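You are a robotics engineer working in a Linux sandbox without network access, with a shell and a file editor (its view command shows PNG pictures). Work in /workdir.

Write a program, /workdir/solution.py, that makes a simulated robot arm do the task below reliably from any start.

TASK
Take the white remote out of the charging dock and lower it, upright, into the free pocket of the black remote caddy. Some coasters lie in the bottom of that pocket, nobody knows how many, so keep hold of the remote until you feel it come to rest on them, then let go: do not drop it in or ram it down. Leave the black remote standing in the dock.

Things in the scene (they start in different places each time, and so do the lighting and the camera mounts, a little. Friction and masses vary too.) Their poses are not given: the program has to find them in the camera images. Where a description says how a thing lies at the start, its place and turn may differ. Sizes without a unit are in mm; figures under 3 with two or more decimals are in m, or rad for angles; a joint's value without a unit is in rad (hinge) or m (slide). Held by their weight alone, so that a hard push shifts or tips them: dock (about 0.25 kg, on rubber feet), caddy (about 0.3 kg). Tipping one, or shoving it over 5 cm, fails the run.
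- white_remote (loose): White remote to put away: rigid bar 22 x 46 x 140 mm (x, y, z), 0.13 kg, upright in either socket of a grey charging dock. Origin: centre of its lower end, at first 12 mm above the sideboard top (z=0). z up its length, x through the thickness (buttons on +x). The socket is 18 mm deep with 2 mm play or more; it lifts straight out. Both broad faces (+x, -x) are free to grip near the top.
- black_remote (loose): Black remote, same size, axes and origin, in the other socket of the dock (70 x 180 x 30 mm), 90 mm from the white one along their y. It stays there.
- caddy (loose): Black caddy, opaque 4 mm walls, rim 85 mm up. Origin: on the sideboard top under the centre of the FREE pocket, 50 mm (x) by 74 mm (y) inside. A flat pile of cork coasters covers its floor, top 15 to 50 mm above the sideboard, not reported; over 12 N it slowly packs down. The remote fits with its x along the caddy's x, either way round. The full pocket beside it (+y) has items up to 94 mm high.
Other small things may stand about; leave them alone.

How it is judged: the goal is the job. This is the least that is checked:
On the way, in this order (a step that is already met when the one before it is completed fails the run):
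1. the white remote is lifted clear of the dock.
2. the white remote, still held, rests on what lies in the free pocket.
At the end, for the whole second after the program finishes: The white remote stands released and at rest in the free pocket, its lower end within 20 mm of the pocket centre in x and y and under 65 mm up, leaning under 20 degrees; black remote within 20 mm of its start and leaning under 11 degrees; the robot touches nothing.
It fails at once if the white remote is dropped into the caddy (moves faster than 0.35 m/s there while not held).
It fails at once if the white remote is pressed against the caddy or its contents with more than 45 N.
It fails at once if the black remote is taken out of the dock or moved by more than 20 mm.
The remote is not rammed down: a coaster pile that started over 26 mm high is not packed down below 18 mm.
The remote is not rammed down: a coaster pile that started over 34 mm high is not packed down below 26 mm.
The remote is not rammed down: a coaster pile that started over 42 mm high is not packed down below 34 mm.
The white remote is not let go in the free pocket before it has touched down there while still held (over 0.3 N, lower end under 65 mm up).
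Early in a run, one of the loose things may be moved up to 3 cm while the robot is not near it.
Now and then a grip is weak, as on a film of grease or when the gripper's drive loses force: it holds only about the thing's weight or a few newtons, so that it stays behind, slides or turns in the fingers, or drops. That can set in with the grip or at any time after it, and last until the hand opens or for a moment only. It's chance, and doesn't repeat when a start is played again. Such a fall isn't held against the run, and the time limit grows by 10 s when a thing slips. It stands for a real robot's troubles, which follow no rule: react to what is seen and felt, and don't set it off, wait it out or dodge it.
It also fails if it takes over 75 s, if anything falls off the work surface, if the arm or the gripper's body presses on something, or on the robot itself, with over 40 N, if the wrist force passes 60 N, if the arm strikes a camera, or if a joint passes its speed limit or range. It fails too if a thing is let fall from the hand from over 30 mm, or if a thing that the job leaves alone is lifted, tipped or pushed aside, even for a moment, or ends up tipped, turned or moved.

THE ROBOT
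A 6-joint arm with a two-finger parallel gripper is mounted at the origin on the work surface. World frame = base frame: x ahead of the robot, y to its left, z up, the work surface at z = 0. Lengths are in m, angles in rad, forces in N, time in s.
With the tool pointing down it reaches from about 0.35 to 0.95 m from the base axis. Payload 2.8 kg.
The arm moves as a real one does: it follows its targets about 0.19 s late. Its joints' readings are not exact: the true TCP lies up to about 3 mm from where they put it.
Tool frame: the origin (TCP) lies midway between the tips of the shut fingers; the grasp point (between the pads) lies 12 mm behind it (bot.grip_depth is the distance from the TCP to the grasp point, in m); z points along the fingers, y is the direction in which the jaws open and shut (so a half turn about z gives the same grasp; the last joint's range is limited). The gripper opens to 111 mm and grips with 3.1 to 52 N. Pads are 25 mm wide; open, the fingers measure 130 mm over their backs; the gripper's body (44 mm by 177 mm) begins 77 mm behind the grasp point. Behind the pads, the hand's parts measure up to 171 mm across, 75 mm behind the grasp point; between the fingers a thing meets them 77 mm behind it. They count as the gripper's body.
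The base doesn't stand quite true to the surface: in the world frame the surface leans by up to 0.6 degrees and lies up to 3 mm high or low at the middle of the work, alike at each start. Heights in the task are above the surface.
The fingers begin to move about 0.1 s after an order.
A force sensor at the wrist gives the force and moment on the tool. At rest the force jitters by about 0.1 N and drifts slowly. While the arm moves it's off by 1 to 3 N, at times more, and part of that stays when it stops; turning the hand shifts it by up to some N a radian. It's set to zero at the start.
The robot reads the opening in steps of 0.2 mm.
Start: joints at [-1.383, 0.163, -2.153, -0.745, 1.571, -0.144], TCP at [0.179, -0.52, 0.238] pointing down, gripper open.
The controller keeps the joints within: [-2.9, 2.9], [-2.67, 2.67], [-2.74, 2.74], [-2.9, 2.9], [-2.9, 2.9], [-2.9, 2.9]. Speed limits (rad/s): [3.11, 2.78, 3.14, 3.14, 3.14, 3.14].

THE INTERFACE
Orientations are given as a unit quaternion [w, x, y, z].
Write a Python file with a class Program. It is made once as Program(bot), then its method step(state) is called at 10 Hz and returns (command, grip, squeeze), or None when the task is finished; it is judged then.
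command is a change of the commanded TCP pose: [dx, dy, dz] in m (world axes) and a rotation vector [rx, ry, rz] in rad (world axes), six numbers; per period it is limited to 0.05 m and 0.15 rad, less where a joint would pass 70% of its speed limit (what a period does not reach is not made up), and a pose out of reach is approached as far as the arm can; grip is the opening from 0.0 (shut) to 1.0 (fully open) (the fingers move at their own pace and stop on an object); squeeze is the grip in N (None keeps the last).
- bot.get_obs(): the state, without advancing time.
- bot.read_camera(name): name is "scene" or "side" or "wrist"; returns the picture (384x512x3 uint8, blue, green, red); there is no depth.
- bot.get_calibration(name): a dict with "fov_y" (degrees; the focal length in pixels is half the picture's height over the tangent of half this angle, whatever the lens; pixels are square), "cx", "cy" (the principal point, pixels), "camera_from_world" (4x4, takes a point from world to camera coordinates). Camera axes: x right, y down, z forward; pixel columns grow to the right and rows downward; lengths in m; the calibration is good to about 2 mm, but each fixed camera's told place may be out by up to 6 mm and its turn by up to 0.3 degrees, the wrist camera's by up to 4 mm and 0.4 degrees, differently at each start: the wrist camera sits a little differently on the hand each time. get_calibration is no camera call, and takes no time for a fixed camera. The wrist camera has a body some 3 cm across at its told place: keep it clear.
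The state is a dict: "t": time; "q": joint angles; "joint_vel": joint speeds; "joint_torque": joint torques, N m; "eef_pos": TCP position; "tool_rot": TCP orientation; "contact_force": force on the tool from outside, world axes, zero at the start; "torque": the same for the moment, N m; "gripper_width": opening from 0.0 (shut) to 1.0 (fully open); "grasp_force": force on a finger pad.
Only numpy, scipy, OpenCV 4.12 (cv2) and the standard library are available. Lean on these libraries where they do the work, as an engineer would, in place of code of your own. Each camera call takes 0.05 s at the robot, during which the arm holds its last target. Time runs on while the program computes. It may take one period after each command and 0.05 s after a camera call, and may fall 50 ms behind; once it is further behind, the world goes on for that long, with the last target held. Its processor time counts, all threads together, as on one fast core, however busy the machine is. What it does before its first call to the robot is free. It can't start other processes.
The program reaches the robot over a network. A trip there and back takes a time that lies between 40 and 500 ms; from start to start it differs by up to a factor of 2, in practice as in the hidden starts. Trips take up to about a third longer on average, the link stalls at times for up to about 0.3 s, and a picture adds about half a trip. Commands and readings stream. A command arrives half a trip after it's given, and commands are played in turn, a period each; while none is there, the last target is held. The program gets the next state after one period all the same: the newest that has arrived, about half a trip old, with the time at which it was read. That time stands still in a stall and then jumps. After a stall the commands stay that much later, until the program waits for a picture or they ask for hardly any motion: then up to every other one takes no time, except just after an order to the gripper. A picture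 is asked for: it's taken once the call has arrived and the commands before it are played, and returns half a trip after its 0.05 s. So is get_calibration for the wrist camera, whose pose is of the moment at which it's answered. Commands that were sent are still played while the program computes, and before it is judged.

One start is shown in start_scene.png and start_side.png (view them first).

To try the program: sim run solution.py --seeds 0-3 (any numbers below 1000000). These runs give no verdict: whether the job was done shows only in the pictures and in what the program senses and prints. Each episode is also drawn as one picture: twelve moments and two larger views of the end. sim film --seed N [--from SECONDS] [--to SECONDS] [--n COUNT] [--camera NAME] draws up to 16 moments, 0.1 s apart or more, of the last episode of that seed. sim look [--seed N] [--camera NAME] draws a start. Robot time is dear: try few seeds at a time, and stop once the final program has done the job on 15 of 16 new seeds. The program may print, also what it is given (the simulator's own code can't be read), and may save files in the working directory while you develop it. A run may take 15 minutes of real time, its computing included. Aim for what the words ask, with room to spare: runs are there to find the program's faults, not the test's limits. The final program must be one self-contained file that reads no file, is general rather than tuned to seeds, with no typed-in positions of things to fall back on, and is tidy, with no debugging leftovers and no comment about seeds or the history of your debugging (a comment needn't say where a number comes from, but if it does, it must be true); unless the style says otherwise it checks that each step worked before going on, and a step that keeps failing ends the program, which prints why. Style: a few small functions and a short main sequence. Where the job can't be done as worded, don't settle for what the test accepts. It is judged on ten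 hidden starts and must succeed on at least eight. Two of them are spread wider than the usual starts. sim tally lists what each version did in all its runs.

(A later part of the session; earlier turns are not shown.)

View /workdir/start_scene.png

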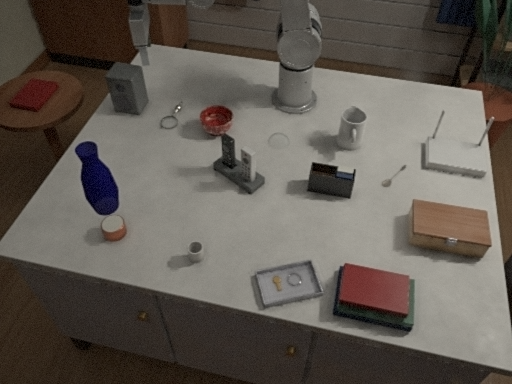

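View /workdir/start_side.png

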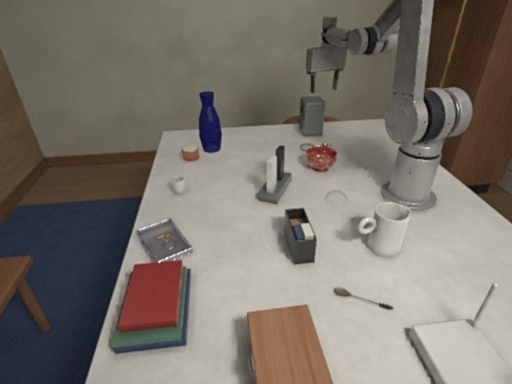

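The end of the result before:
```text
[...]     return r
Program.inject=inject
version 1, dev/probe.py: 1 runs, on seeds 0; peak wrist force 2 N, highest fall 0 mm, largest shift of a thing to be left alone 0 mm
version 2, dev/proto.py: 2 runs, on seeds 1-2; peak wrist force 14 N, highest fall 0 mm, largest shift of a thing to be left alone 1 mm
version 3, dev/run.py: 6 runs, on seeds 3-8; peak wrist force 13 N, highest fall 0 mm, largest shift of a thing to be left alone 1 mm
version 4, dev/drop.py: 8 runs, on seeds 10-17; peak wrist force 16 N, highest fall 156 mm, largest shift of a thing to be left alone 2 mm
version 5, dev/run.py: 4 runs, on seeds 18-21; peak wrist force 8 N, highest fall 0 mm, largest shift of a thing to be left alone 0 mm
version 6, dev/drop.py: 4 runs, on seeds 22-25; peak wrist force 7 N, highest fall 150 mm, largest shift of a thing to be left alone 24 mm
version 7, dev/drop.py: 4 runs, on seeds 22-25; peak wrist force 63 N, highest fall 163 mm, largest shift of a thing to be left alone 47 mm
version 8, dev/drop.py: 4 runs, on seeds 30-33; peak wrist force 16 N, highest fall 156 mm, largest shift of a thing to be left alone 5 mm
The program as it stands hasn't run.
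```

```bash
cd /workdir && sed -n 276,328p solution.py
```

```bash
cd /workdir && cat solution.py dev/rec.py > dev/run.py && sim run dev/run.py --seeds 40-41 2>&1 | tail -80
```

```text
    radius, bearing, turn = choices.T[..., None]
    places = pose(0 * choices, bearing * (0, 0, 1)) @ pose(radius * (1, 0, 0), turn * (0, 0, 1)) @ LYING
    margin = np.nan_to_num(lookup(bare, view.project(places, area))).min(1)
    if margin.max() < 1:
        raise Trouble("there is no clear place to lay the remote")
    distance = np.linalg.norm((places[:, :3, 3] - near)[:, :2], axis=1)
    return places[np.argmax(np.minimum(margin, 7) - 2 * distance)]


def room(tool, opening, things):
    """The least distance from the open hand to the things, which are pairs of a model and a pose."""
    fingers = grid([-0.013, 0.013], np.array([-1, 1]) * (opening / 2 + 0.011), np.linspace(-0.08, 0, 9))
    body = grid([-0.022, 0, 0.022], np.linspace(-0.089, 0.089, 12), [-0.087])
    hand = transform(tool, np.r_[fingers, body])
    return min((abs(transform(np.linalg.inv(T), hand) - part.centre) - part.size / 2).max(1).min()
               for model, T in things for part in model)


# ---------------------------------------------------------------- the arm

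class Arm:
    def __init__(self, bot):
        self.bot = bot
        self.state = bot.get_obs()
        self.target = tool_pose(self.state)
        self.opening, self.squeeze = OPENING, LIGHT
        self.held = None                    # the remote's pose in the tool frame, while it is gripped
        self.last_known = deque(maxlen=5)   # its latest poses in the world
        self.lifts = deque(maxlen=4)        # the latest upward forces on the tool
        self.calibration = {name: bot.get_calibration(name) for name in ("scene", "side", "wrist")}
        self.camera_from_tool = self.calibration["wrist"]["camera_from_world"] @ self.target

    def look(self, name):
        image, calibration = self.bot.read_camera(name), self.calibration[name]
        if name != "wrist":
            return View(image, calibration, calibration["camera_from_world"])
        self.state = self.bot.get_obs()
        return View(image, calibration, self.camera_from_tool @ np.linalg.inv(tool_pose(self.state)), WRIST_ROWS)

    def width(self):
        return self.state["gripper_width"] * OPENING

    def send(self, target):
        command, self.target = gap(self.target, target), target
        self.state = yield command, self.opening / OPENING, self.squeeze
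        self.lifts.append(self.state["contact_force"][2])
        if self.held is not None:
            self.last_known.append(tool_pose(self.state) @ self.held)
            if self.width() < 0.015:
                self.held = None
                raise Trouble("the remote slipped out of the fingers")

    def wait(self, seconds, until=lambda: False):
```

```text
seed 40: ran (26.82 s, 0.58 s of it while the program computed)
  peaks (forces smoothed over 0.04 s; joint_speed as a share of its limit): {'wrist_N': 7.9, 'joint_speed': 0.24}
  printed:
      fit PADS [ 0.1808 -0.5191  0.2335] [ 0.0001 -0.0018  0.0043 -0.      0.      0.    ] 0.26
      fit TOP [ 0.5338 -0.1741  0.012 ] [-0.0018  0.0098  0.      0.      0.     -0.0093] 0.69
      fit TOP [ 0.5342 -0.174   0.0112] [-0.0002 -0.0004 -0.0008  0.      0.      0.0053] 0.66
      fit CADDY [0.5755 0.3216 0.    ] [ 0.001  -0.0059  0.      0.      0.      0.01  ] 0.46
      fit CADDY [ 0.5754  0.3209 -0.0098] [-0.0001  0.0008 -0.0098  0.      0.     -0.0087] 0.48
      fit HELD_SIDE [0.566  0.2562 0.2181] [-0.002  -0.0011 -0.0058 -0.     -0.0113 -0.    ] 0.59
      fit TOP [0.5687 0.2561 0.0415] [ 0.0013 -0.0011  0.      0.      0.      0.0145] 0.83
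      fit TOP [0.5689 0.2555 0.0513] [ 0.0002 -0.0006  0.0098  0.      0.     -0.0051] 0.8
    The remote stands in the pocket, on about 41 mm of coasters.
    saved run 26
seed 41: ran (34.34 s, 0.58 s of it while the program computed)
  peaks (forces smoothed over 0.04 s; joint_speed as a share of its limit): {'wrist_N': 7.86, 'joint_speed': 0.28}
  printed:
      fit PADS [ 0.1792 -0.5226  0.2397] [ 0.0029  0.001  -0.0019 -0.     -0.     -0.    ] 0.24
      fit TOP [0.6385 0.2787 0.012 ] [-0.0007  0.0003  0.      0.      0.     -0.0445] 0.71
      fit TOP [0.6384 0.2788 0.0128] [ 0.0001 -0.0002  0.0008  0.      0.      0.0042] 0.68
      fit CADDY [ 0.4869 -0.1284  0.    ] [ 0.0138 -0.0071  0.      0.      0.      0.0092] 0.53
      fit CADDY [ 0.4876 -0.1304 -0.0093] [ 0.0005 -0.002  -0.0093  0.      0.     -0.0039] 0.53
      fit HELD_SIDE [ 0.488  -0.1315  0.2281] [-0.     -0.0005 -0.0151 -0.     -0.0003  0.    ] 0.68
      fit TOP [ 0.4885 -0.1305  0.0183] [ 0.0009 -0.0003  0.      0.      0.     -0.0097] 0.84
      fit TOP [ 0.4886 -0.1299  0.0288] [0.0002 0.0006 0.0105 0.     0.     0.0104] 0.81
    The remote stands in the pocket, on about 18 mm of coasters.
    saved run 27
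seed 40 drawn, picture: /workdir/pics/film_35_40.png
seed 41 drawn, picture: /workdir/pics/film_35_41.png
2 run
```

View /workdir/pics/film_35_41.png

```bash
cd /workdir && cat dev/tr.py; python dev/tr.py 26 14 25 | head -130
```

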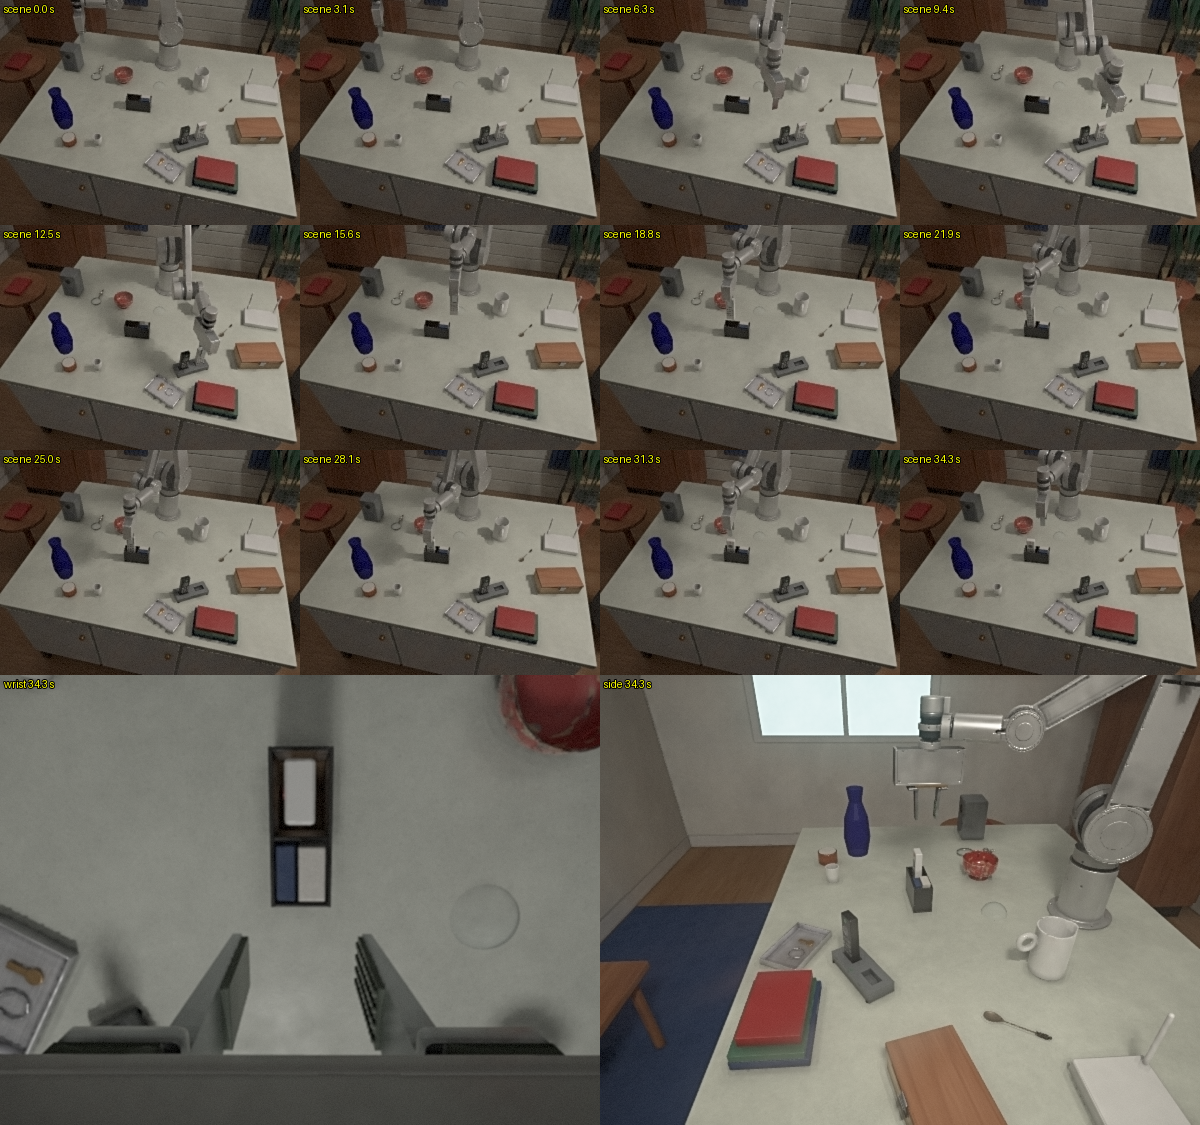

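```text
import sys,pickle,numpy as np
np.set_printoptions(precision=2,suppress=True,linewidth=170)
rec,log=pickle.load(open(f'data/run{sys.argv[1]}.pkl','rb'))
a,b=float(sys.argv[2]),float(sys.argv[3]); z=log[0][0]['eef_pos'][2]
for st,r in log:
    if r is None: break
    z+=r[0][2]
    if a<=st['t']<=b: print(round(st['t'],2),'z %.1f cmd %.1f'%(st['eef_pos'][2]*1e3,z*1e3),st['contact_force'],'w %.1f g %.1f'%(st['gripper_width']*111,st['grasp_force']),'o %.2f'%r[1],'jv %.3f'%abs(st['joint_vel']).max())
14.1 z 286.6 cmd 226.4 [ 1.09  0.77 -0.92] w 22.1 g 4.0 o 0.00 jv 0.256
14.21 z 277.8 cmd 226.4 [ 0.02 -0.31 -2.76] w 21.9 g 4.0 o 0.00 jv 0.321
14.28 z 271.3 cmd 226.4 [ 1.89 -0.34  0.07] w 21.9 g 4.0 o 0.00 jv 0.567
14.41 z 244.6 cmd 226.4 [-0.29  0.38 -2.23] w 21.9 g 4.0 o 0.00 jv 0.406
14.51 z 230.8 cmd 226.4 [ 1.21  0.48 -3.  ] w 21.9 g 4.0 o 0.00 jv 0.213
14.56 z 228.3 cmd 226.4 [ 0.46  0.53 -2.04] w 21.9 g 4.0 o 0.00 jv 0.150
14.71 z 227.6 cmd 226.4 [ 0.4  -0.21 -1.73] w 21.9 g 4.0 o 0.00 jv 0.037
14.8 z 227.0 cmd 226.4 [ 0.06 -0.02 -1.49] w 21.9 g 4.0 o 0.00 jv 0.021
15.28 z 226.2 cmd 226.4 [ 0.18 -0.16 -1.49] w 21.9 g 4.0 o 0.00 jv 0.003
15.39 z 226.2 cmd 226.4 [ 0.16 -0.04 -1.56] w 21.9 g 4.0 o 0.00 jv 0.003
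15.48 z 226.2 cmd 226.4 [ 0.32 -0.04 -1.44] w 21.9 g 4.0 o 0.00 jv 0.002
15.6 z 226.2 cmd 226.4 [ 0.04  0.01 -1.34] w 21.9 g 4.0 o 0.00 jv 0.003
15.7 z 226.2 cmd 223.4 [ 0.3  -0.23 -1.31] w 21.9 g 4.0 o 0.00 jv 0.003
15.75 z 226.2 cmd 220.4 [ 0.18 -0.26 -1.52] w 21.9 g 4.0 o 0.00 jv 0.003
15.89 z 226.9 cmd 217.4 [-0.11 -0.14 -1.99] w 21.9 g 4.0 o 0.00 jv 0.011
16.0 z 227.3 cmd 214.4 [ 0.06 -0.24 -1.74] w 21.9 g 4.0 o 0.00 jv 0.002
16.1 z 227.6 cmd 211.4 [ 0.17  0.15 -1.97] w 21.9 g 4.0 o 0.00 jv 0.062
16.19 z 227.5 cmd 208.4 [-0.24 -0.11 -1.73] w 21.9 g 4.0 o 0.00 jv 0.073
16.3 z 225.9 cmd 205.4 [-1.16  0.21 -0.74] w 21.9 g 4.0 o 0.00 jv 0.084
16.39 z 221.6 cmd 202.4 [-0.38  0.6  -1.64] w 21.9 g 4.0 o 0.00 jv 0.092
16.48 z 216.8 cmd 199.4 [-1.09  0.46 -1.7 ] w 21.9 g 4.0 o 0.00 jv 0.085
16.59 z 212.5 cmd 196.4 [-0.29  0.46 -1.41] w 21.9 g 4.0 o 0.00 jv 0.087
16.69 z 209.5 cmd 193.4 [ 0.63  1.   -1.77] w 21.9 g 4.0 o 0.00 jv 0.090
16.8 z 206.3 cmd 190.4 [ 0.69 -0.17 -2.07] w 21.9 g 4.0 o 0.00 jv 0.088
16.88 z 204.0 cmd 187.4 [ 0.02  0.65 -1.17] w 21.9 g 4.0 o 0.00 jv 0.088
17.0 z 200.2 cmd 184.4 [-0.22  0.39 -0.94] w 21.9 g 4.0 o 0.00 jv 0.086
17.05 z 198.7 cmd 181.4 [ 1.03 -0.13 -0.96] w 21.9 g 4.0 o 0.00 jv 0.087
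17.2 z 194.1 cmd 178.4 [-0.04 -0.91 -1.55] w 21.9 g 4.0 o 0.00 jv 0.089
17.3 z 191.1 cmd 175.4 [ 0.45  0.32 -1.19] w 21.9 g 4.0 o 0.00 jv 0.088
17.4 z 188.1 cmd 172.4 [-0.79 -0.16 -1.08] w 21.9 g 4.0 o 0.00 jv 0.089
17.5 z 185.1 cmd 169.4 [-0.3   0.34 -1.03] w 21.9 g 4.0 o 0.00 jv 0.087
17.6 z 182.1 cmd 166.4 [ 0.13  0.15 -1.55] w 21.9 g 4.0 o 0.00 jv 0.087
17.66 z 180.3 cmd 163.4 [-0.32 -0.33 -1.6 ] w 21.9 g 4.0 o 0.00 jv 0.082
17.79 z 176.3 cmd 160.4 [ 0.39 -0.55 -0.85] w 21.9 g 4.0 o 0.00 jv 0.084
17.9 z 173.1 cmd 157.4 [ 0.45 -0.59 -1.7 ] w 21.9 g 4.0 o 0.00 jv 0.089
17.98 z 170.6 cmd 157.4 [-0.04 -0.12 -1.44] w 21.9 g 4.0 o 0.00 jv 0.087
18.09 z 167.3 cmd 157.4 [-0.36 -0.66 -1.56] w 21.9 g 4.0 o 0.00 jv 0.087
18.2 z 164.1 cmd 156.6 [ 0.53 -1.06 -1.17] w 21.9 g 4.0 o 0.00 jv 0.082
18.27 z 161.8 cmd 155.8 [-0.5  -0.55 -1.02] w 21.9 g 4.0 o 0.00 jv 0.084
18.4 z 158.6 cmd 155.0 [-0.66 -0.39 -1.9 ] w 21.9 g 4.0 o 0.00 jv 0.032
18.48 z 157.9 cmd 154.2 [-0.13 -0.14 -1.34] w 21.9 g 4.0 o 0.00 jv 0.018
18.6 z 158.1 cmd 153.4 [ 0.11 -0.24 -1.47] w 21.9 g 4.0 o 0.00 jv 0.018
18.7 z 157.8 cmd 152.6 [ 0.02 -0.14 -1.49] w 21.9 g 4.0 o 0.00 jv 0.019
18.79 z 156.8 cmd 151.8 [-0.21 -0.04 -1.17] w 21.9 g 4.0 o 0.00 jv 0.020
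18.89 z 155.9 cmd 151.0 [ 0.26  0.09 -1.43] w 21.9 g 4.0 o 0.00 jv 0.022
19.0 z 154.9 cmd 150.2 [ 0.12 -0.42 -2.14] w 21.9 g 4.0 o 0.00 jv 0.022
19.1 z 154.1 cmd 149.4 [ 0.05 -0.2  -1.91] w 21.9 g 4.0 o 0.00 jv 0.025
19.2 z 153.4 cmd 148.6 [-0.02 -0.28 -1.72] w 21.9 g 4.0 o 0.00 jv 0.022
19.29 z 152.6 cmd 147.8 [-0.15 -0.39 -1.69] w 21.9 g 4.0 o 0.00 jv 0.023
19.37 z 152.0 cmd 147.0 [-0.11 -0.07 -1.92] w 21.9 g 4.0 o 0.00 jv 0.022
19.5 z 150.9 cmd 146.2 [ 0.28 -0.14 -1.06] w 21.9 g 4.0 o 0.00 jv 0.027
19.6 z 150.1 cmd 145.4 [ 0.1  -0.04 -1.62] w 21.9 g 4.0 o 0.00 jv 0.025
19.7 z 149.3 cmd 144.6 [ 0.06 -0.05 -1.11] w 21.9 g 4.0 o 0.00 jv 0.023
19.72 z 149.2 cmd 143.8 [ 0.18  0.16 -1.19] w 21.9 g 4.0 o 0.00 jv 0.023
19.9 z 147.7 cmd 143.0 [-0.62 -0.08 -1.59] w 21.9 g 4.0 o 0.00 jv 0.024
20.0 z 146.9 cmd 142.2 [ 0.01 -0.18 -1.74] w 21.9 g 4.0 o 0.00 jv 0.023
20.09 z 146.2 cmd 141.4 [-0.16 -0.11 -1.48] w 21.9 g 4.0 o 0.00 jv 0.025
20.2 z 145.4 cmd 140.6 [-0.19 -0.37 -1.34] w 21.9 g 4.0 o 0.00 jv 0.020
20.3 z 144.5 cmd 139.8 [ 0.05  0.1  -0.89] w 21.9 g 4.0 o 0.00 jv 0.022
20.39 z 143.8 cmd 139.0 [-0.26 -0.39 -1.61] w 21.9 g 4.0 o 0.00 jv 0.022
20.48 z 143.1 cmd 138.2 [-0.49 -0.21 -0.94] w 21.9 g 4.0 o 0.00 jv 0.025
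20.57 z 142.3 cmd 137.4 [-0.18 -0.52 -1.1 ] w 21.9 g 4.0 o 0.00 jv 0.024
20.68 z 141.5 cmd 136.6 [-0.11 -0.03 -1.48] w 21.9 g 4.0 o 0.00 jv 0.021
20.8 z 140.5 cmd 135.8 [-0.34 -0.19 -1.54] w 21.9 g 4.0 o 0.00 jv 0.021
20.88 z 139.9 cmd 135.0 [-0.17 -0.23 -1.54] w 21.9 g 4.0 o 0.00 jv 0.022
20.99 z 139.0 cmd 134.2 [ 0.26 -0.07 -1.27] w 21.9 g 4.0 o 0.00 jv 0.018
21.08 z 138.3 cmd 133.4 [ 0.49 -0.39 -1.72] w 21.9 g 4.0 o 0.00 jv 0.020
21.19 z 137.9 cmd 133.4 [-0.73 -0.66  3.43] w 22.1 g 4.0 o 0.00 jv 0.028
21.3 z 137.7 cmd 133.4 [-1.02 -1.3   7.47] w 22.1 g 4.0 o 0.00 jv 0.027
21.39 z 137.4 cmd 133.4 [-1.11 -1.37  7.5 ] w 22.1 g 4.0 o 0.00 jv 0.019
21.48 z 136.8 cmd 133.4 [-0.78 -1.61  7.54] w 22.1 g 4.0 o 0.00 jv 0.021
21.58 z 136.1 cmd 133.4 [-1.14 -1.55  7.03] w 22.1 g 4.0 o 0.00 jv 0.012
21.69 z 135.9 cmd 133.4 [-1.18 -1.36  8.09] w 22.1 g 4.0 o 0.00 jv 0.005
21.78 z 135.9 cmd 133.4 [-1.06 -1.23  7.35] w 22.1 g 4.0 o 0.00 jv 0.003
21.82 z 135.9 cmd 133.4 [-1.   -1.16  7.3 ] w 22.1 g 4.0 o 0.00 jv 0.003
21.98 z 135.9 cmd 133.4 [-1.03 -1.33  6.93] w 22.1 g 4.0 o 0.42 jv 0.002
22.1 z 135.9 cmd 133.4 [-1.27 -1.26  7.09] w 22.1 g 4.0 o 0.42 jv 0.001
22.19 z 135.9 cmd 133.4 [-1.22 -1.25  7.22] w 22.1 g 4.0 o 0.42 jv 0.004
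22.29 z 135.9 cmd 133.4 [-1.03 -1.23  7.09] w 22.1 g 4.0 o 0.42 jv 0.003
22.4 z 135.8 cmd 133.4 [ 0.26 -0.31 -0.38] w 22.8 g 0.0 o 0.42 jv 0.017
22.49 z 134.8 cmd 133.4 [ 0.32 -0.52 -0.53] w 30.7 g 0.0 o 0.42 jv 0.011
22.56 z 134.3 cmd 133.4 [ 0.36 -0.34 -0.4 ] w 38.5 g 0.0 o 0.42 jv 0.008
22.69 z 134.0 cmd 136.5 [ 0.21 -0.5  -0.16] w 45.5 g 0.0 o 0.42 jv 0.003
22.8 z 134.0 cmd 144.4 [ 0.09 -0.35 -0.  ] w 46.0 g 0.0 o 0.42 jv 0.005
22.88 z 133.9 cmd 155.6 [ 0.26 -0.34 -0.24] w 46.2 g 0.0 o 0.42 jv 0.005
22.99 z 134.0 cmd 168.4 [ 0.01 -0.42 -0.22] w 46.2 g 0.0 o 0.42 jv 0.003
23.1 z 133.9 cmd 181.3 [ 0.12 -0.31 -0.05] w 46.2 g 0.0 o 0.42 jv 0.002
23.19 z 133.4 cmd 192.5 [-0.59  0.15  0.63] w 46.2 g 0.0 o 0.42 jv 0.113
23.28 z 133.2 cmd 200.4 [ 0.95  0.24 -0.59] w 46.2 g 0.0 o 0.42 jv 0.211
23.38 z 140.8 cmd 203.4 [ 0.45 -0.35 -0.52] w 46.2 g 0.0 o 0.42 jv 0.289
23.49 z 157.3 cmd 211.9 [-1.15 -2.01 -0.31] w 46.2 g 0.0 o 0.42 jv 0.326
23.6 z 172.3 cmd 232.2 [-1.62  0.64  0.34] w 46.2 g 0.0 o 0.42 jv 0.347
23.7 z 184.2 cmd 256.3 [-1.37  1.03 -0.85] w 46.2 g 0.0 o 0.42 jv 0.302
23.8 z 194.2 cmd 276.5 [0.09 0.8  0.54] w 46.2 g 0.0 o 0.42 jv 0.214
23.89 z 200.5 cmd 285.0 [0.39 0.12 0.27] w 46.2 g 0.0 o 0.42 jv 0.192
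23.99 z 206.2 cmd 285.0 [ 0.12 -0.22 -0.63] w 46.2 g 0.0 o 0.42 jv 0.325
24.09 z 218.0 cmd 285.0 [ 0.21  1.03 -1.4 ] w 46.2 g 0.0 o 0.42 jv 0.505
24.2 z 240.0 cmd 285.0 [ 0.56  0.58 -0.82] w 46.2 g 0.0 o 0.42 jv 0.591
24.29 z 260.7 cmd 285.0 [ 0.55 -0.27 -1.84] w 46.2 g 0.0 o 0.42 jv 0.500
24.4 z 277.9 cmd 285.0 [0.37 0.91 0.71] w 46.2 g 0.0 o 0.42 jv 0.244
24.5 z 285.2 cmd 285.0 [0.76 0.67 2.12] w 46.2 g 0.0 o 0.42 jv 0.290
24.6 z 286.9 cmd 285.0 [ 0.7   1.18 -0.68] w 46.2 g 0.0 o 0.42 jv 0.383
24.68 z 287.6 cmd 285.0 [-0.28 -2.36 -0.24] w 46.2 g 0.0 o 0.42 jv 0.294
24.79 z 288.2 cmd 285.0 [-0.39 -0.63 -0.2 ] w 46.2 g 0.0 o 0.42 jv 0.104
24.87 z 287.1 cmd 285.0 [ 0.62 -0.79 -0.28] w 46.2 g 0.0 o 0.42 jv 0.053
```

```bash
cd /workdir && cat dev/t10.py; (cat solution.py dev/rec.py dev/inj.py; echo "TRIGGER=lambda n,arm: n>45 and arm.target[2,3]<0.165") > dev/drop.py && sim run dev/drop.py --seeds 42-43 2>&1 | tail -80
```

```bash
cd /workdir && (cat solution.py dev/rec.py; cat <<'E'
_ps=pick_standing
def pick_standing(arm,remote):
    # dev: grip 20 mm shallower and pitched, without the program knowing
    c=np.array([0,0,0.108])
    yield from _ps(arm, remote@pose((0,0,0.018))@pose(c,(0.10,0,0))@pose(-c))
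E
) > dev/slid.py && sim run dev/slid.py --seeds 44-45 2>&1 | tail -60
```

```text
from util import *
import time
def stand(views,xy,yaw):
    t=time.time()
    up=pose((*xy,0.02),(0,0,yaw))
    r,s0=fit(STANDING,up,(0.07,0.06,0.04,0.4,0.6,0.4),views,2,120)
    r,s=fit(STANDING,r,(0.003,0.003,0.005,0.15,0.15,0.08),views,1)
    print(round(s0,2),round(s,2),r[:3,3],r[:3,2],round(time.time()-t,2)); return r
I=[]
for k,idx,xy in ((24,(4,9,10),(0.627,0.03)),(24,(4,9,10),(0.62,0.0)),(6,(-5,-2,-1),(0.583,-0.171)),(7,(-5,-2,-1),(.6046,.2814)),(10,(-5,-2,-1),(.43,.076)),(16,(4,8,9),(.59,.184)),(9,(-5,-2,-1),(.52,-.16)),(23,(4,7,8),(.58,.12))):
    rec,log=load(k); V=[rec[i]['v'] for i in idx]; Tg=rec[idx[1]]['T']; 
    T=stand(V,xy,np.arctan2(Tg[1,0],Tg[0,0])+np.pi/2)
    b=big(rec[idx[1]]['im'],1); draw(b,V[1],STANDING,T); I.append(b)
sheet(I,4)
for k in (25,21,22):
    rec,log=load(k); face,T,s=find_lying(rec[4]['v'].whiteness(),[rec[5]['v'],rec[6]['v']],[rec[1]['v'],rec[2]['v']]); views=[rec[7]['v'],rec[8]['v']]
    T, s = fit(face, T, (0.015, 0.015, 0.012, 0.3, 0.3, 0), [v.whiteness() for v in [rec[4]['v']] + views], 2, 60)
    T, s = fit(face, T, (0.004, 0.004, 0.004, 0.04, 0.04, 0), [v.whiteness() for v in views], 1)
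    print(k,s,right_way_up(T,views,np.zeros(3))[:3,2])
seed 42: ran (58.03 s, 2.03 s of it while the program computed)
  peaks (forces smoothed over 0.04 s; joint_speed as a share of its limit): {'wrist_N': 8.4, 'joint_speed': 0.39}
  printed:
      fit PADS [ 0.1798 -0.5199  0.2363] [ 0.0005 -0.0005  0.0016 -0.      0.      0.    ] 0.25
      fit TOP [0.6344 0.2079 0.012 ] [ 0.0002  0.0024 -0.      0.      0.     -0.0154] 0.66
      fit TOP [0.6344 0.2077 0.011 ] [-0.      0.0002 -0.001   0.      0.     -0.    ] 0.63
      fit CADDY [ 0.5181 -0.2014  0.    ] [-0.0003  0.0232  0.      0.      0.     -0.0012] 0.37
      fit CADDY [ 0.5192 -0.2018 -0.0092] [-0.001   0.0007 -0.0092  0.      0.     -0.0007] 0.39
      fit HELD_SIDE [ 0.5338 -0.2656  0.2285] [-0.0006 -0.0003 -0.0145 -0.      0.0124  0.    ] 0.62
    INJECT drop at 18.3833 [ 0.5339 -0.2649  0.1798]
    Attempt 1 failed at 19.3 s: the remote slipped out of the fingers.
      fit NARROW_FACE [ 0.4947 -0.1623  0.0476] [-0.0004 -0.0364  0.005  -0.2997  0.0303  0.    ] 0.31
      fit NARROW_FACE [ 0.4904 -0.165   0.0508] [ 0.0049 -0.0035  0.0005 -0.0307 -0.0347  0.    ] 0.15
      fit STANDING [ 0.5345 -0.269   0.0135] [ 0.0001  0.0045 -0.0065  0.0547 -0.0231  0.0422] 0.63
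      fit STANDING [ 0.5323 -0.2651  0.0146] [ 0.0011 -0.0043  0.0013 -0.0381 -0.0052 -0.0178] 0.57
      fit CADDY [ 0.5315 -0.261   0.    ] [-0.0011  0.0036  0.      0.      0.      0.0004] 0.37
      fit CADDY [ 0.5329 -0.2628 -0.0079] [ 0.0009 -0.0021 -0.0079  0.      0.     -0.0039] 0.39
      fit HELD_SIDE [ 0.5335 -0.2612  0.2293] [-0.0022 -0.0008 -0.0162  0.     -0.0082  0.    ] 0.55
      fit TOP [ 0.5352 -0.2601  0.0148] [0.0029 0.0021 0.     0.     0.     0.0056] 0.79
      fit TOP [ 0.5353 -0.2608  0.0278] [-0.0001 -0.0007  0.013   0.      0.     -0.0155] 0.77
    The remote stands in the pocket, on about 15 mm of coasters.
    saved run 29
seed 43: ran (23.92 s, 0.57 s of it while the program computed)
  peaks (forces smoothed over 0.04 s; joint_speed as a share of its limit): {'wrist_N': 7.95, 'joint_speed': 0.25}
  printed:
      fit PADS [ 0.1792 -0.5229  0.2377] [ 0.0033  0.0009  0.0001 -0.     -0.     -0.    ] 0.29
      fit TOP [0.5662 0.0087 0.012 ] [-0.     -0.0058  0.      0.      0.      0.0058] 0.72
      fit TOP [0.5663 0.0089 0.0154] [ 0.0001  0.0001  0.0034  0.      0.     -0.008 ] 0.68
      fit CADDY [ 0.617  -0.2566  0.    ] [-0.005   0.0166  0.      0.      0.     -0.0172] 0.46
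      fit CADDY [ 0.6163 -0.2579 -0.0121] [-0.0004 -0.0014 -0.0121  0.      0.     -0.0036] 0.48
      fit HELD_SIDE [ 0.6169 -0.2581  0.2274] [-0.0011 -0.0004 -0.0143  0.      0.0151 -0.    ] 0.62
    INJECT drop at 17.2417 [ 0.6161 -0.2591  0.1816]
      fit TOP [ 0.6184 -0.2573  0.0617] [0.0019 0.0009 0.     0.     0.     0.0128] 0.81
      fit TOP [ 0.6184 -0.2585  0.0542] [ 0.0002 -0.0011 -0.0075  0.      0.     -0.021 ] 0.77
    The remote stands in the pocket, on about 62 mm of coasters.
    saved run 28
seed 42 drawn, picture: /workdir/pics/film_37_42.png
seed 43 drawn, picture: /workdir/pics/film_37_43.png
2 run
```

```text
seed 44: ran (29.12 s, 0.54 s of it while the program computed)
  peaks (forces smoothed over 0.04 s; joint_speed as a share of its limit): {'wrist_N': 7.44, 'joint_speed': 0.31}
  printed:
      fit PADS [ 0.1807 -0.5194  0.2398] [ 0.0003 -0.0016 -0.0019  0.     -0.      0.    ] 0.22
      fit TOP [0.3757 0.3138 0.012 ] [-0.0345  0.      0.      0.      0.     -0.3498] 0.58
      fit TOP [0.3762 0.3161 0.003 ] [-0.0022 -0.0008 -0.009   0.      0.     -0.049 ] 0.61
      fit CADDY [ 0.4961 -0.0916  0.    ] [-0.0174  0.0166  0.      0.      0.     -0.0244] 0.46
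      fit CADDY [ 0.4953 -0.0928 -0.0083] [-0.0006 -0.0012 -0.0083  0.      0.     -0.0149] 0.47
      fit HELD_SIDE [ 0.4953 -0.0909  0.2148] [-0.003   0.     -0.0016 -0.     -0.1023 -0.    ] 0.69
    The remote's lower end has moved 17 mm in the hand.
      fit TOP [ 0.4966 -0.0913  0.0535] [0.0011 0.0016 0.     0.     0.     0.0188] 0.83
      fit TOP [ 0.497  -0.0921  0.0577] [ 0.0005 -0.0007  0.0042  0.      0.     -0.0122] 0.78
    The remote stands in the pocket, on about 53 mm of coasters.
    saved run 31
seed 45: ran (26.28 s, 0.37 s of it while the program computed)
  peaks (forces smoothed over 0.04 s; joint_speed as a share of its limit): {'wrist_N': 7.82, 'joint_speed': 0.3}
  printed:
      fit PADS [ 0.1773 -0.5185  0.2331] [-0.0016  0.0013  0.0048  0.      0.     -0.    ] 0.2
      fit TOP [0.567  0.0865 0.012 ] [ 0.0011 -0.0058  0.      0.      0.      0.002 ] 0.67
      fit TOP [0.5672 0.0865 0.0112] [ 0.0002  0.0001 -0.0008  0.      0.     -0.0027] 0.66
      fit CADDY [ 0.6219 -0.1448  0.    ] [-0.0196 -0.0269  0.      0.      0.     -0.0022] 0.4
      fit CADDY [ 0.6222 -0.1456 -0.011 ] [ 0.0002 -0.0009 -0.011   0.      0.      0.0078] 0.42
      fit HELD_SIDE [ 0.6219 -0.151   0.2129] [-0.0042 -0.0008  0.0006 -0.     -0.0919 -0.    ] 0.6
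    The remote's lower end has moved 18 mm in the hand.
      fit TOP [ 0.6243 -0.1452  0.0485] [0.0021 0.0003 0.     0.     0.     0.0016] 0.81
      fit TOP [ 0.6243 -0.1457  0.0514] [ 0.     -0.0005  0.0028  0.      0.     -0.0035] 0.78
    The remote stands in the pocket, on about 49 mm of coasters.
    saved run 30
seed 44 drawn, picture: /workdir/pics/film_39_44.png
seed 45 drawn, picture: /workdir/pics/film_39_45.png
2 run
```

```bash
cd /workdir && cat dev/util.py; cat > dev/t11.py <<'E'
from util import *
rec,log=load(31)
B=[rec[1]['v'],rec[2]['v']]
c=find_dark(CADDY,0,B); s=find_dark(DOCK,SEAT,B,away_from=transform(c,CADDY[0].centre))
print(s, [v.match(DOCK,s[None],1.3) for v in B])
r,sc=fit(TOP,s,(0.05,0.05,0,0,0,0.8),[rec[3]['v']],3,60); print(r,sc)
r,sc=fit(TOP,r,(0.005,0.005,0.015,0,0,0.08),[rec[3]['v']],1); print(r,sc, gap(s,r))
I=[]
for i in (1,2,3):
    b=big(rec[i]['im'],2); draw(b,rec[i]['v'],DOCK+TOP,s); I.append(b)
b=big(rec[3]['im'],2); draw(b,rec[3]['v'],DOCK+TOP,r); I.append(b)
sheet(I,2)
E
cd dev && python t11.py; ls -la ../m.png
```

```text
import sys,pickle; sys.path.insert(0,'.')
from solution import *
np.set_printoptions(precision=4,suppress=True,linewidth=170)
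def load(k):
    rec,log=pickle.load(open(f'data/run{k}.pkl','rb'))
    for r in rec: r['v']=View(r['im'],r['cal'],r['cam'],320 if r['name']=='wrist' else None); r['T']=tool_pose(r['st'])
    return rec,log
def draw(im,v,model,T,k=1,col=(0,255,0)):
    for b in model:
        c=v.project(T,b.centre+CORNERS*b.size/2)
        c=((c+.5)*k-.5)*16
        for i,j in EDGES: cv2.line(im,tuple(c[i].astype(int)),tuple(c[j].astype(int)),col,1,cv2.LINE_AA,4)
def big(im,k,a=1.3): return cv2.resize(cv2.convertScaleAbs(im,alpha=a),None,fx=k,fy=k,interpolation=cv2.INTER_CUBIC)
def sheet(I,n,name='m.png'):
    I=I+[I[0]*0]*(-len(I)%n); cv2.imwrite(name,np.vstack([np.hstack(I[i:i+n]) for i in range(0,len(I),n)]))
-rw-r--r-- 1 agent agent 2390336 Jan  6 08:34 ../m.png
Traceback (most recent call last):
  File "/workdir/dev/t11.py", line 1, in <module>
    from util import *
  File "/workdir/dev/util.py", line 2, in <module>
    from solution import *
ModuleNotFoundError: No module named 'solution'
```

```bash
cd /workdir && python dev/t11.py
```

View /workdir/m.png

```text
[[-0.2227  0.9749  0.      0.368 ]
 [-0.9749 -0.2227  0.      0.2802]
 [ 0.      0.      1.      0.012 ]
 [ 0.      0.      0.      1.    ]] [array([0.2849]), array([0.1791])]
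[[-0.5849  0.8111  0.      0.3758]
 [-0.8111 -0.5849  0.      0.3139]
 [ 0.      0.      1.      0.012 ]
 [ 0.      0.      0.      1.    ]] 0.5881060139559382
[[-0.5831  0.8124  0.      0.3762]
 [-0.8124 -0.5831  0.      0.316 ]
 [ 0.      0.      1.      0.0036]
 [ 0.      0.      0.      1.    ]] 0.6147934540344323 [ 0.0082  0.0358 -0.0084  0.      0.     -0.3979]
```

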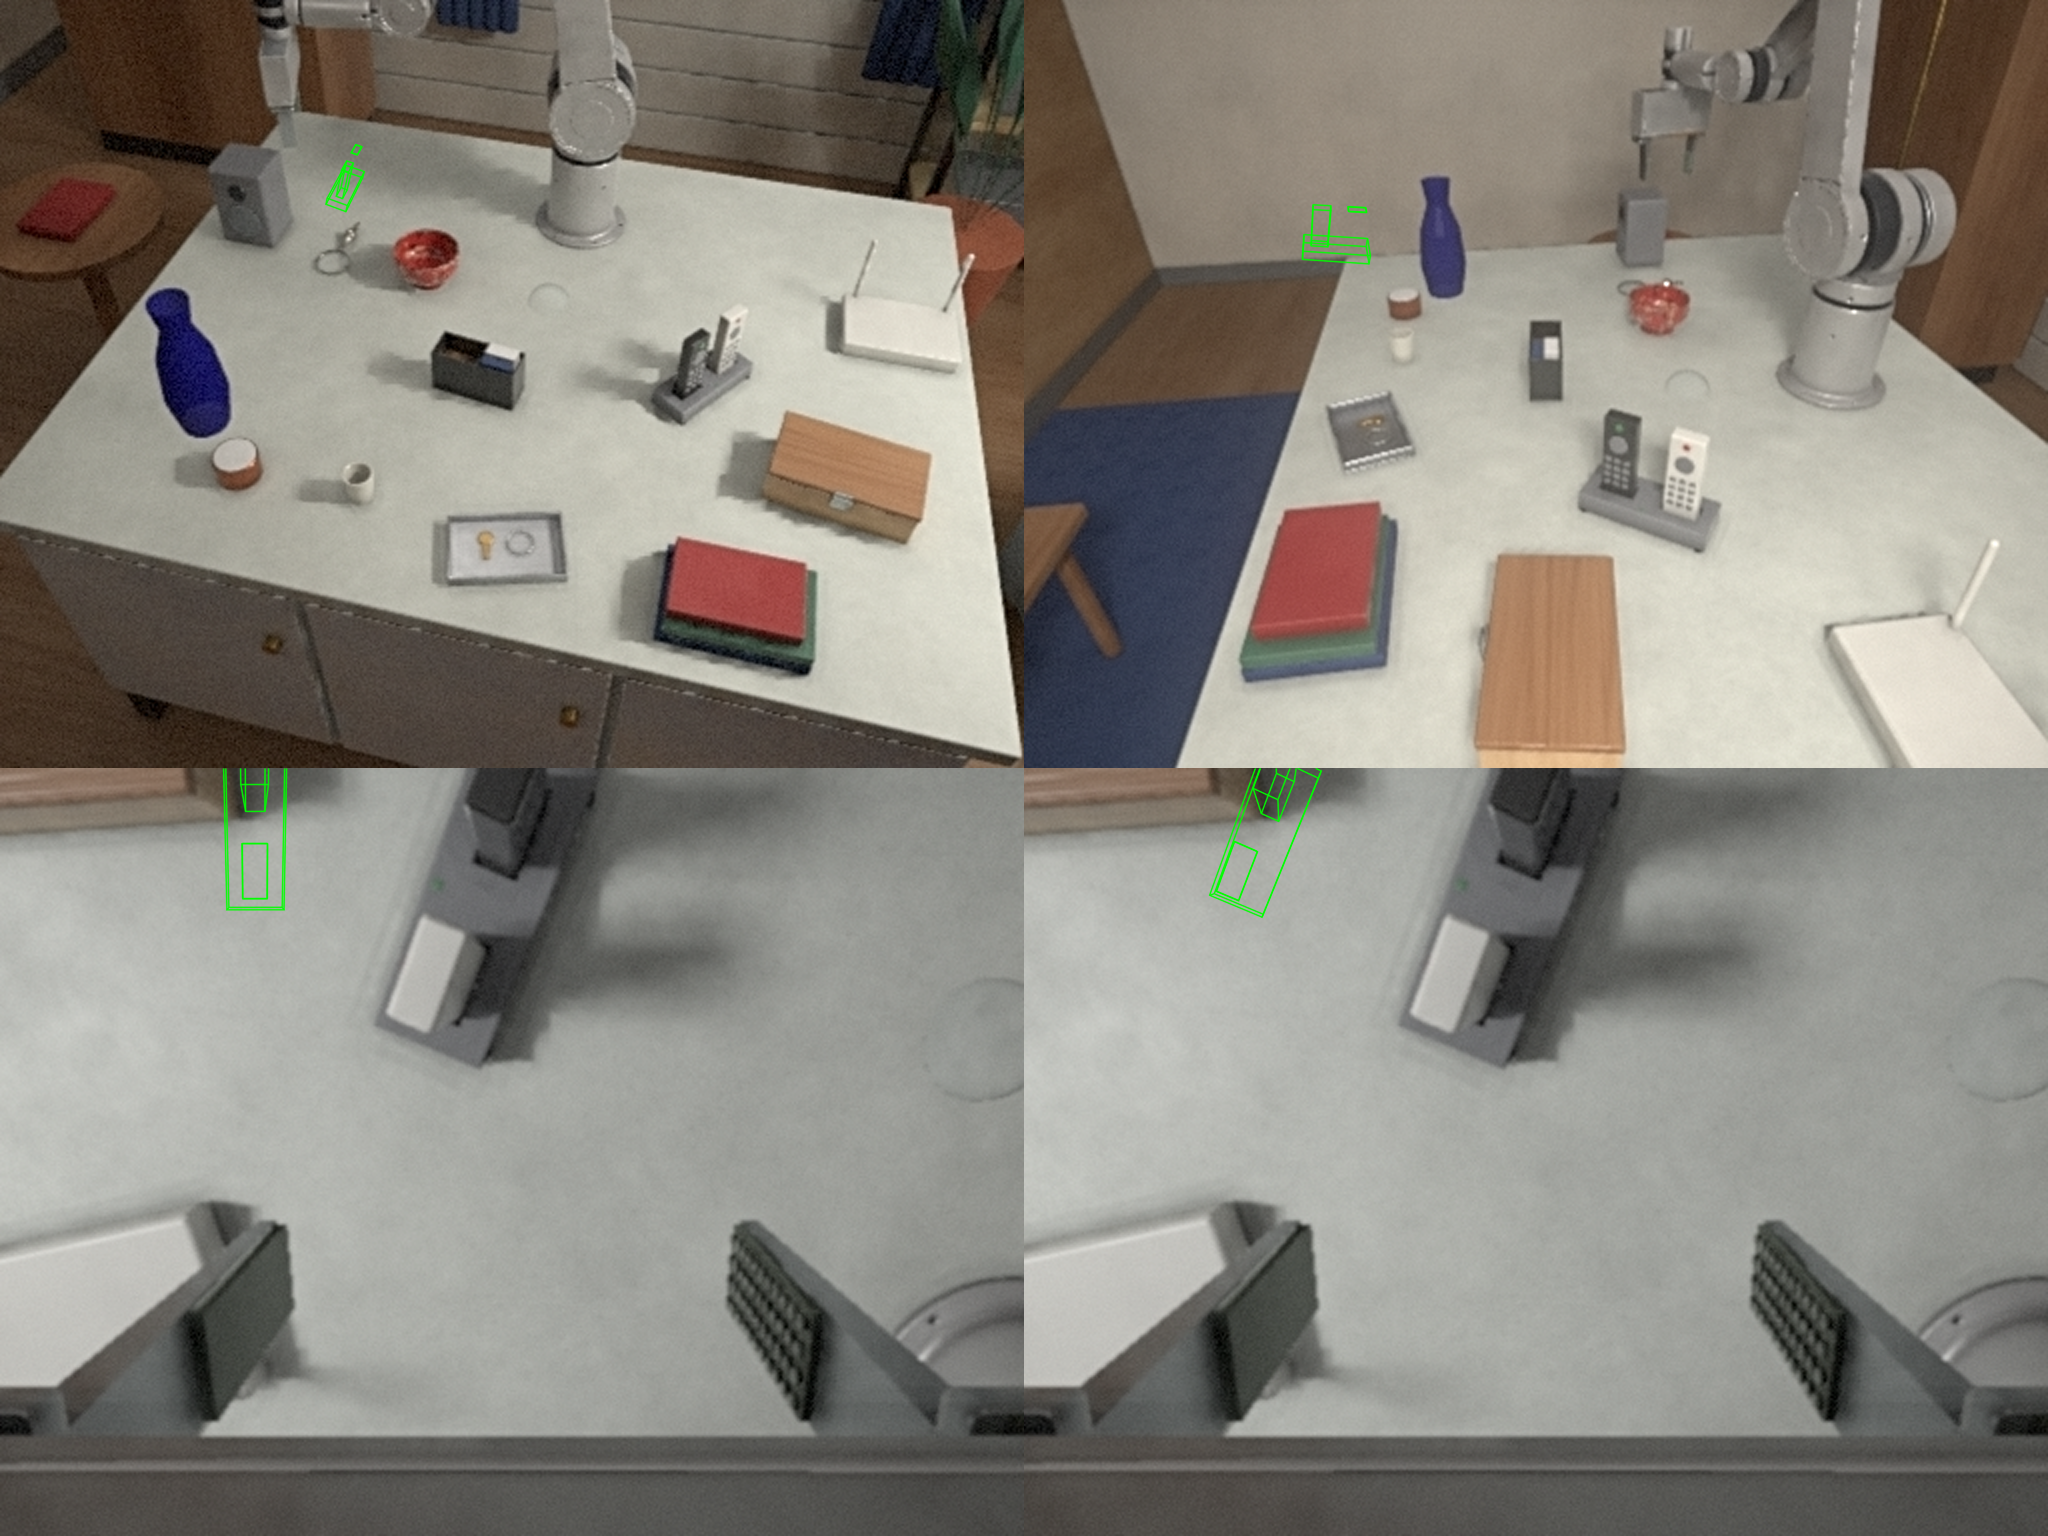

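```bash
cd /workdir && cat > dev/t11.py <<'E'
from util import *
rec,log=load(31)
B=[rec[1]['v'],rec[2]['v']]
c=find_dark(CADDY,0,B); s=find_dark(DOCK,SEAT,B,away_from=transform(c,CADDY[0].centre))
print([v.match(DOCK,s[None],1.3) for v in B])
r,sc=fit(TOP,s,(0.05,0.05,0,0,0,0.8),[rec[3]['v']],3,60)
r=at_height(r,SEAT)
print([v.match(DOCK,r[None],1.3) for v in B])
r2,sc=fit(DOCK,r,(0.015,0.015,0,0,0,0.25),B,1.3); print(sc,gap(r,r2),[v.match(DOCK,r2[None],1.3) for v in B])
r3,sc=fit(DOCK,s,(0.02,0.02,0,0,0,0.6),B,1.3); print(sc,gap(r,r3))
I=[]
for i in (1,2):
    b=big(rec[i]['im'],4); draw(b,rec[i]['v'],DOCK+TOP,s,4); draw(b,rec[i]['v'],DOCK+TOP,r2,4,(0,0,255))
    u=(rec[i]['v'].project(s,np.array([[0,0.045,0.06]]))[0]*4).astype(int); I.append(b[u[1]-250:u[1]+250,u[0]-250:u[0]+250])
sheet(I,2)
E
python dev/t11.py; ls data/looks | head -5; ls data/looks | wc -l; cat dev/t1.py | head -40
```

View /workdir/m.png

```text
[array([0.2849]), array([0.1791])]
[array([0.1168]), array([0.261])]
0.2545127231895185 [ 0.0071  0.0014 -0.      0.      0.      0.0254] [array([0.2347]), array([0.2744])]
0.2545085675293761 [ 0.0073  0.0015 -0.      0.      0.      0.0266]
scene_0.png
scene_1.png
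scene_10.png
scene_11.png
scene_12.png
30
import sys,pickle,time; sys.path.insert(0,'dev')
from vis import *
r=pickle.load(open('data/probe.pkl','rb'))
out=[]
W=[box((-11, -23, 18), (11, 23, 140), 2*BRIGHT)]
for s in range(30):
    im=cv2.imread(f'data/looks/scene_{s}.png'); v=View(im,r[0][2],1.2)
    t=time.time(); a,n=search(CADDY,[v],0); b,_=search(DOCK,[v],0.012,a[0][0]@np.r_[CADDY[0].centre,1])
    print(s,n,round(time.time()-t,2),np.round([x[1] for x in a],2),np.round([x[1] for x in b],2),a[0][0][:2,3].round(2),b[0][0][:2,3].round(2))
    draw(im,v,CADDY,a[0][0]);draw(im,v,DOCK[1:]+W,b[0][0],col=(0,0,255)); out.append(im[90:270,70:450])
cv2.imwrite('m.png',np.vstack([np.hstack(out[i:i+5]) for i in range(0,30,5)]))
```

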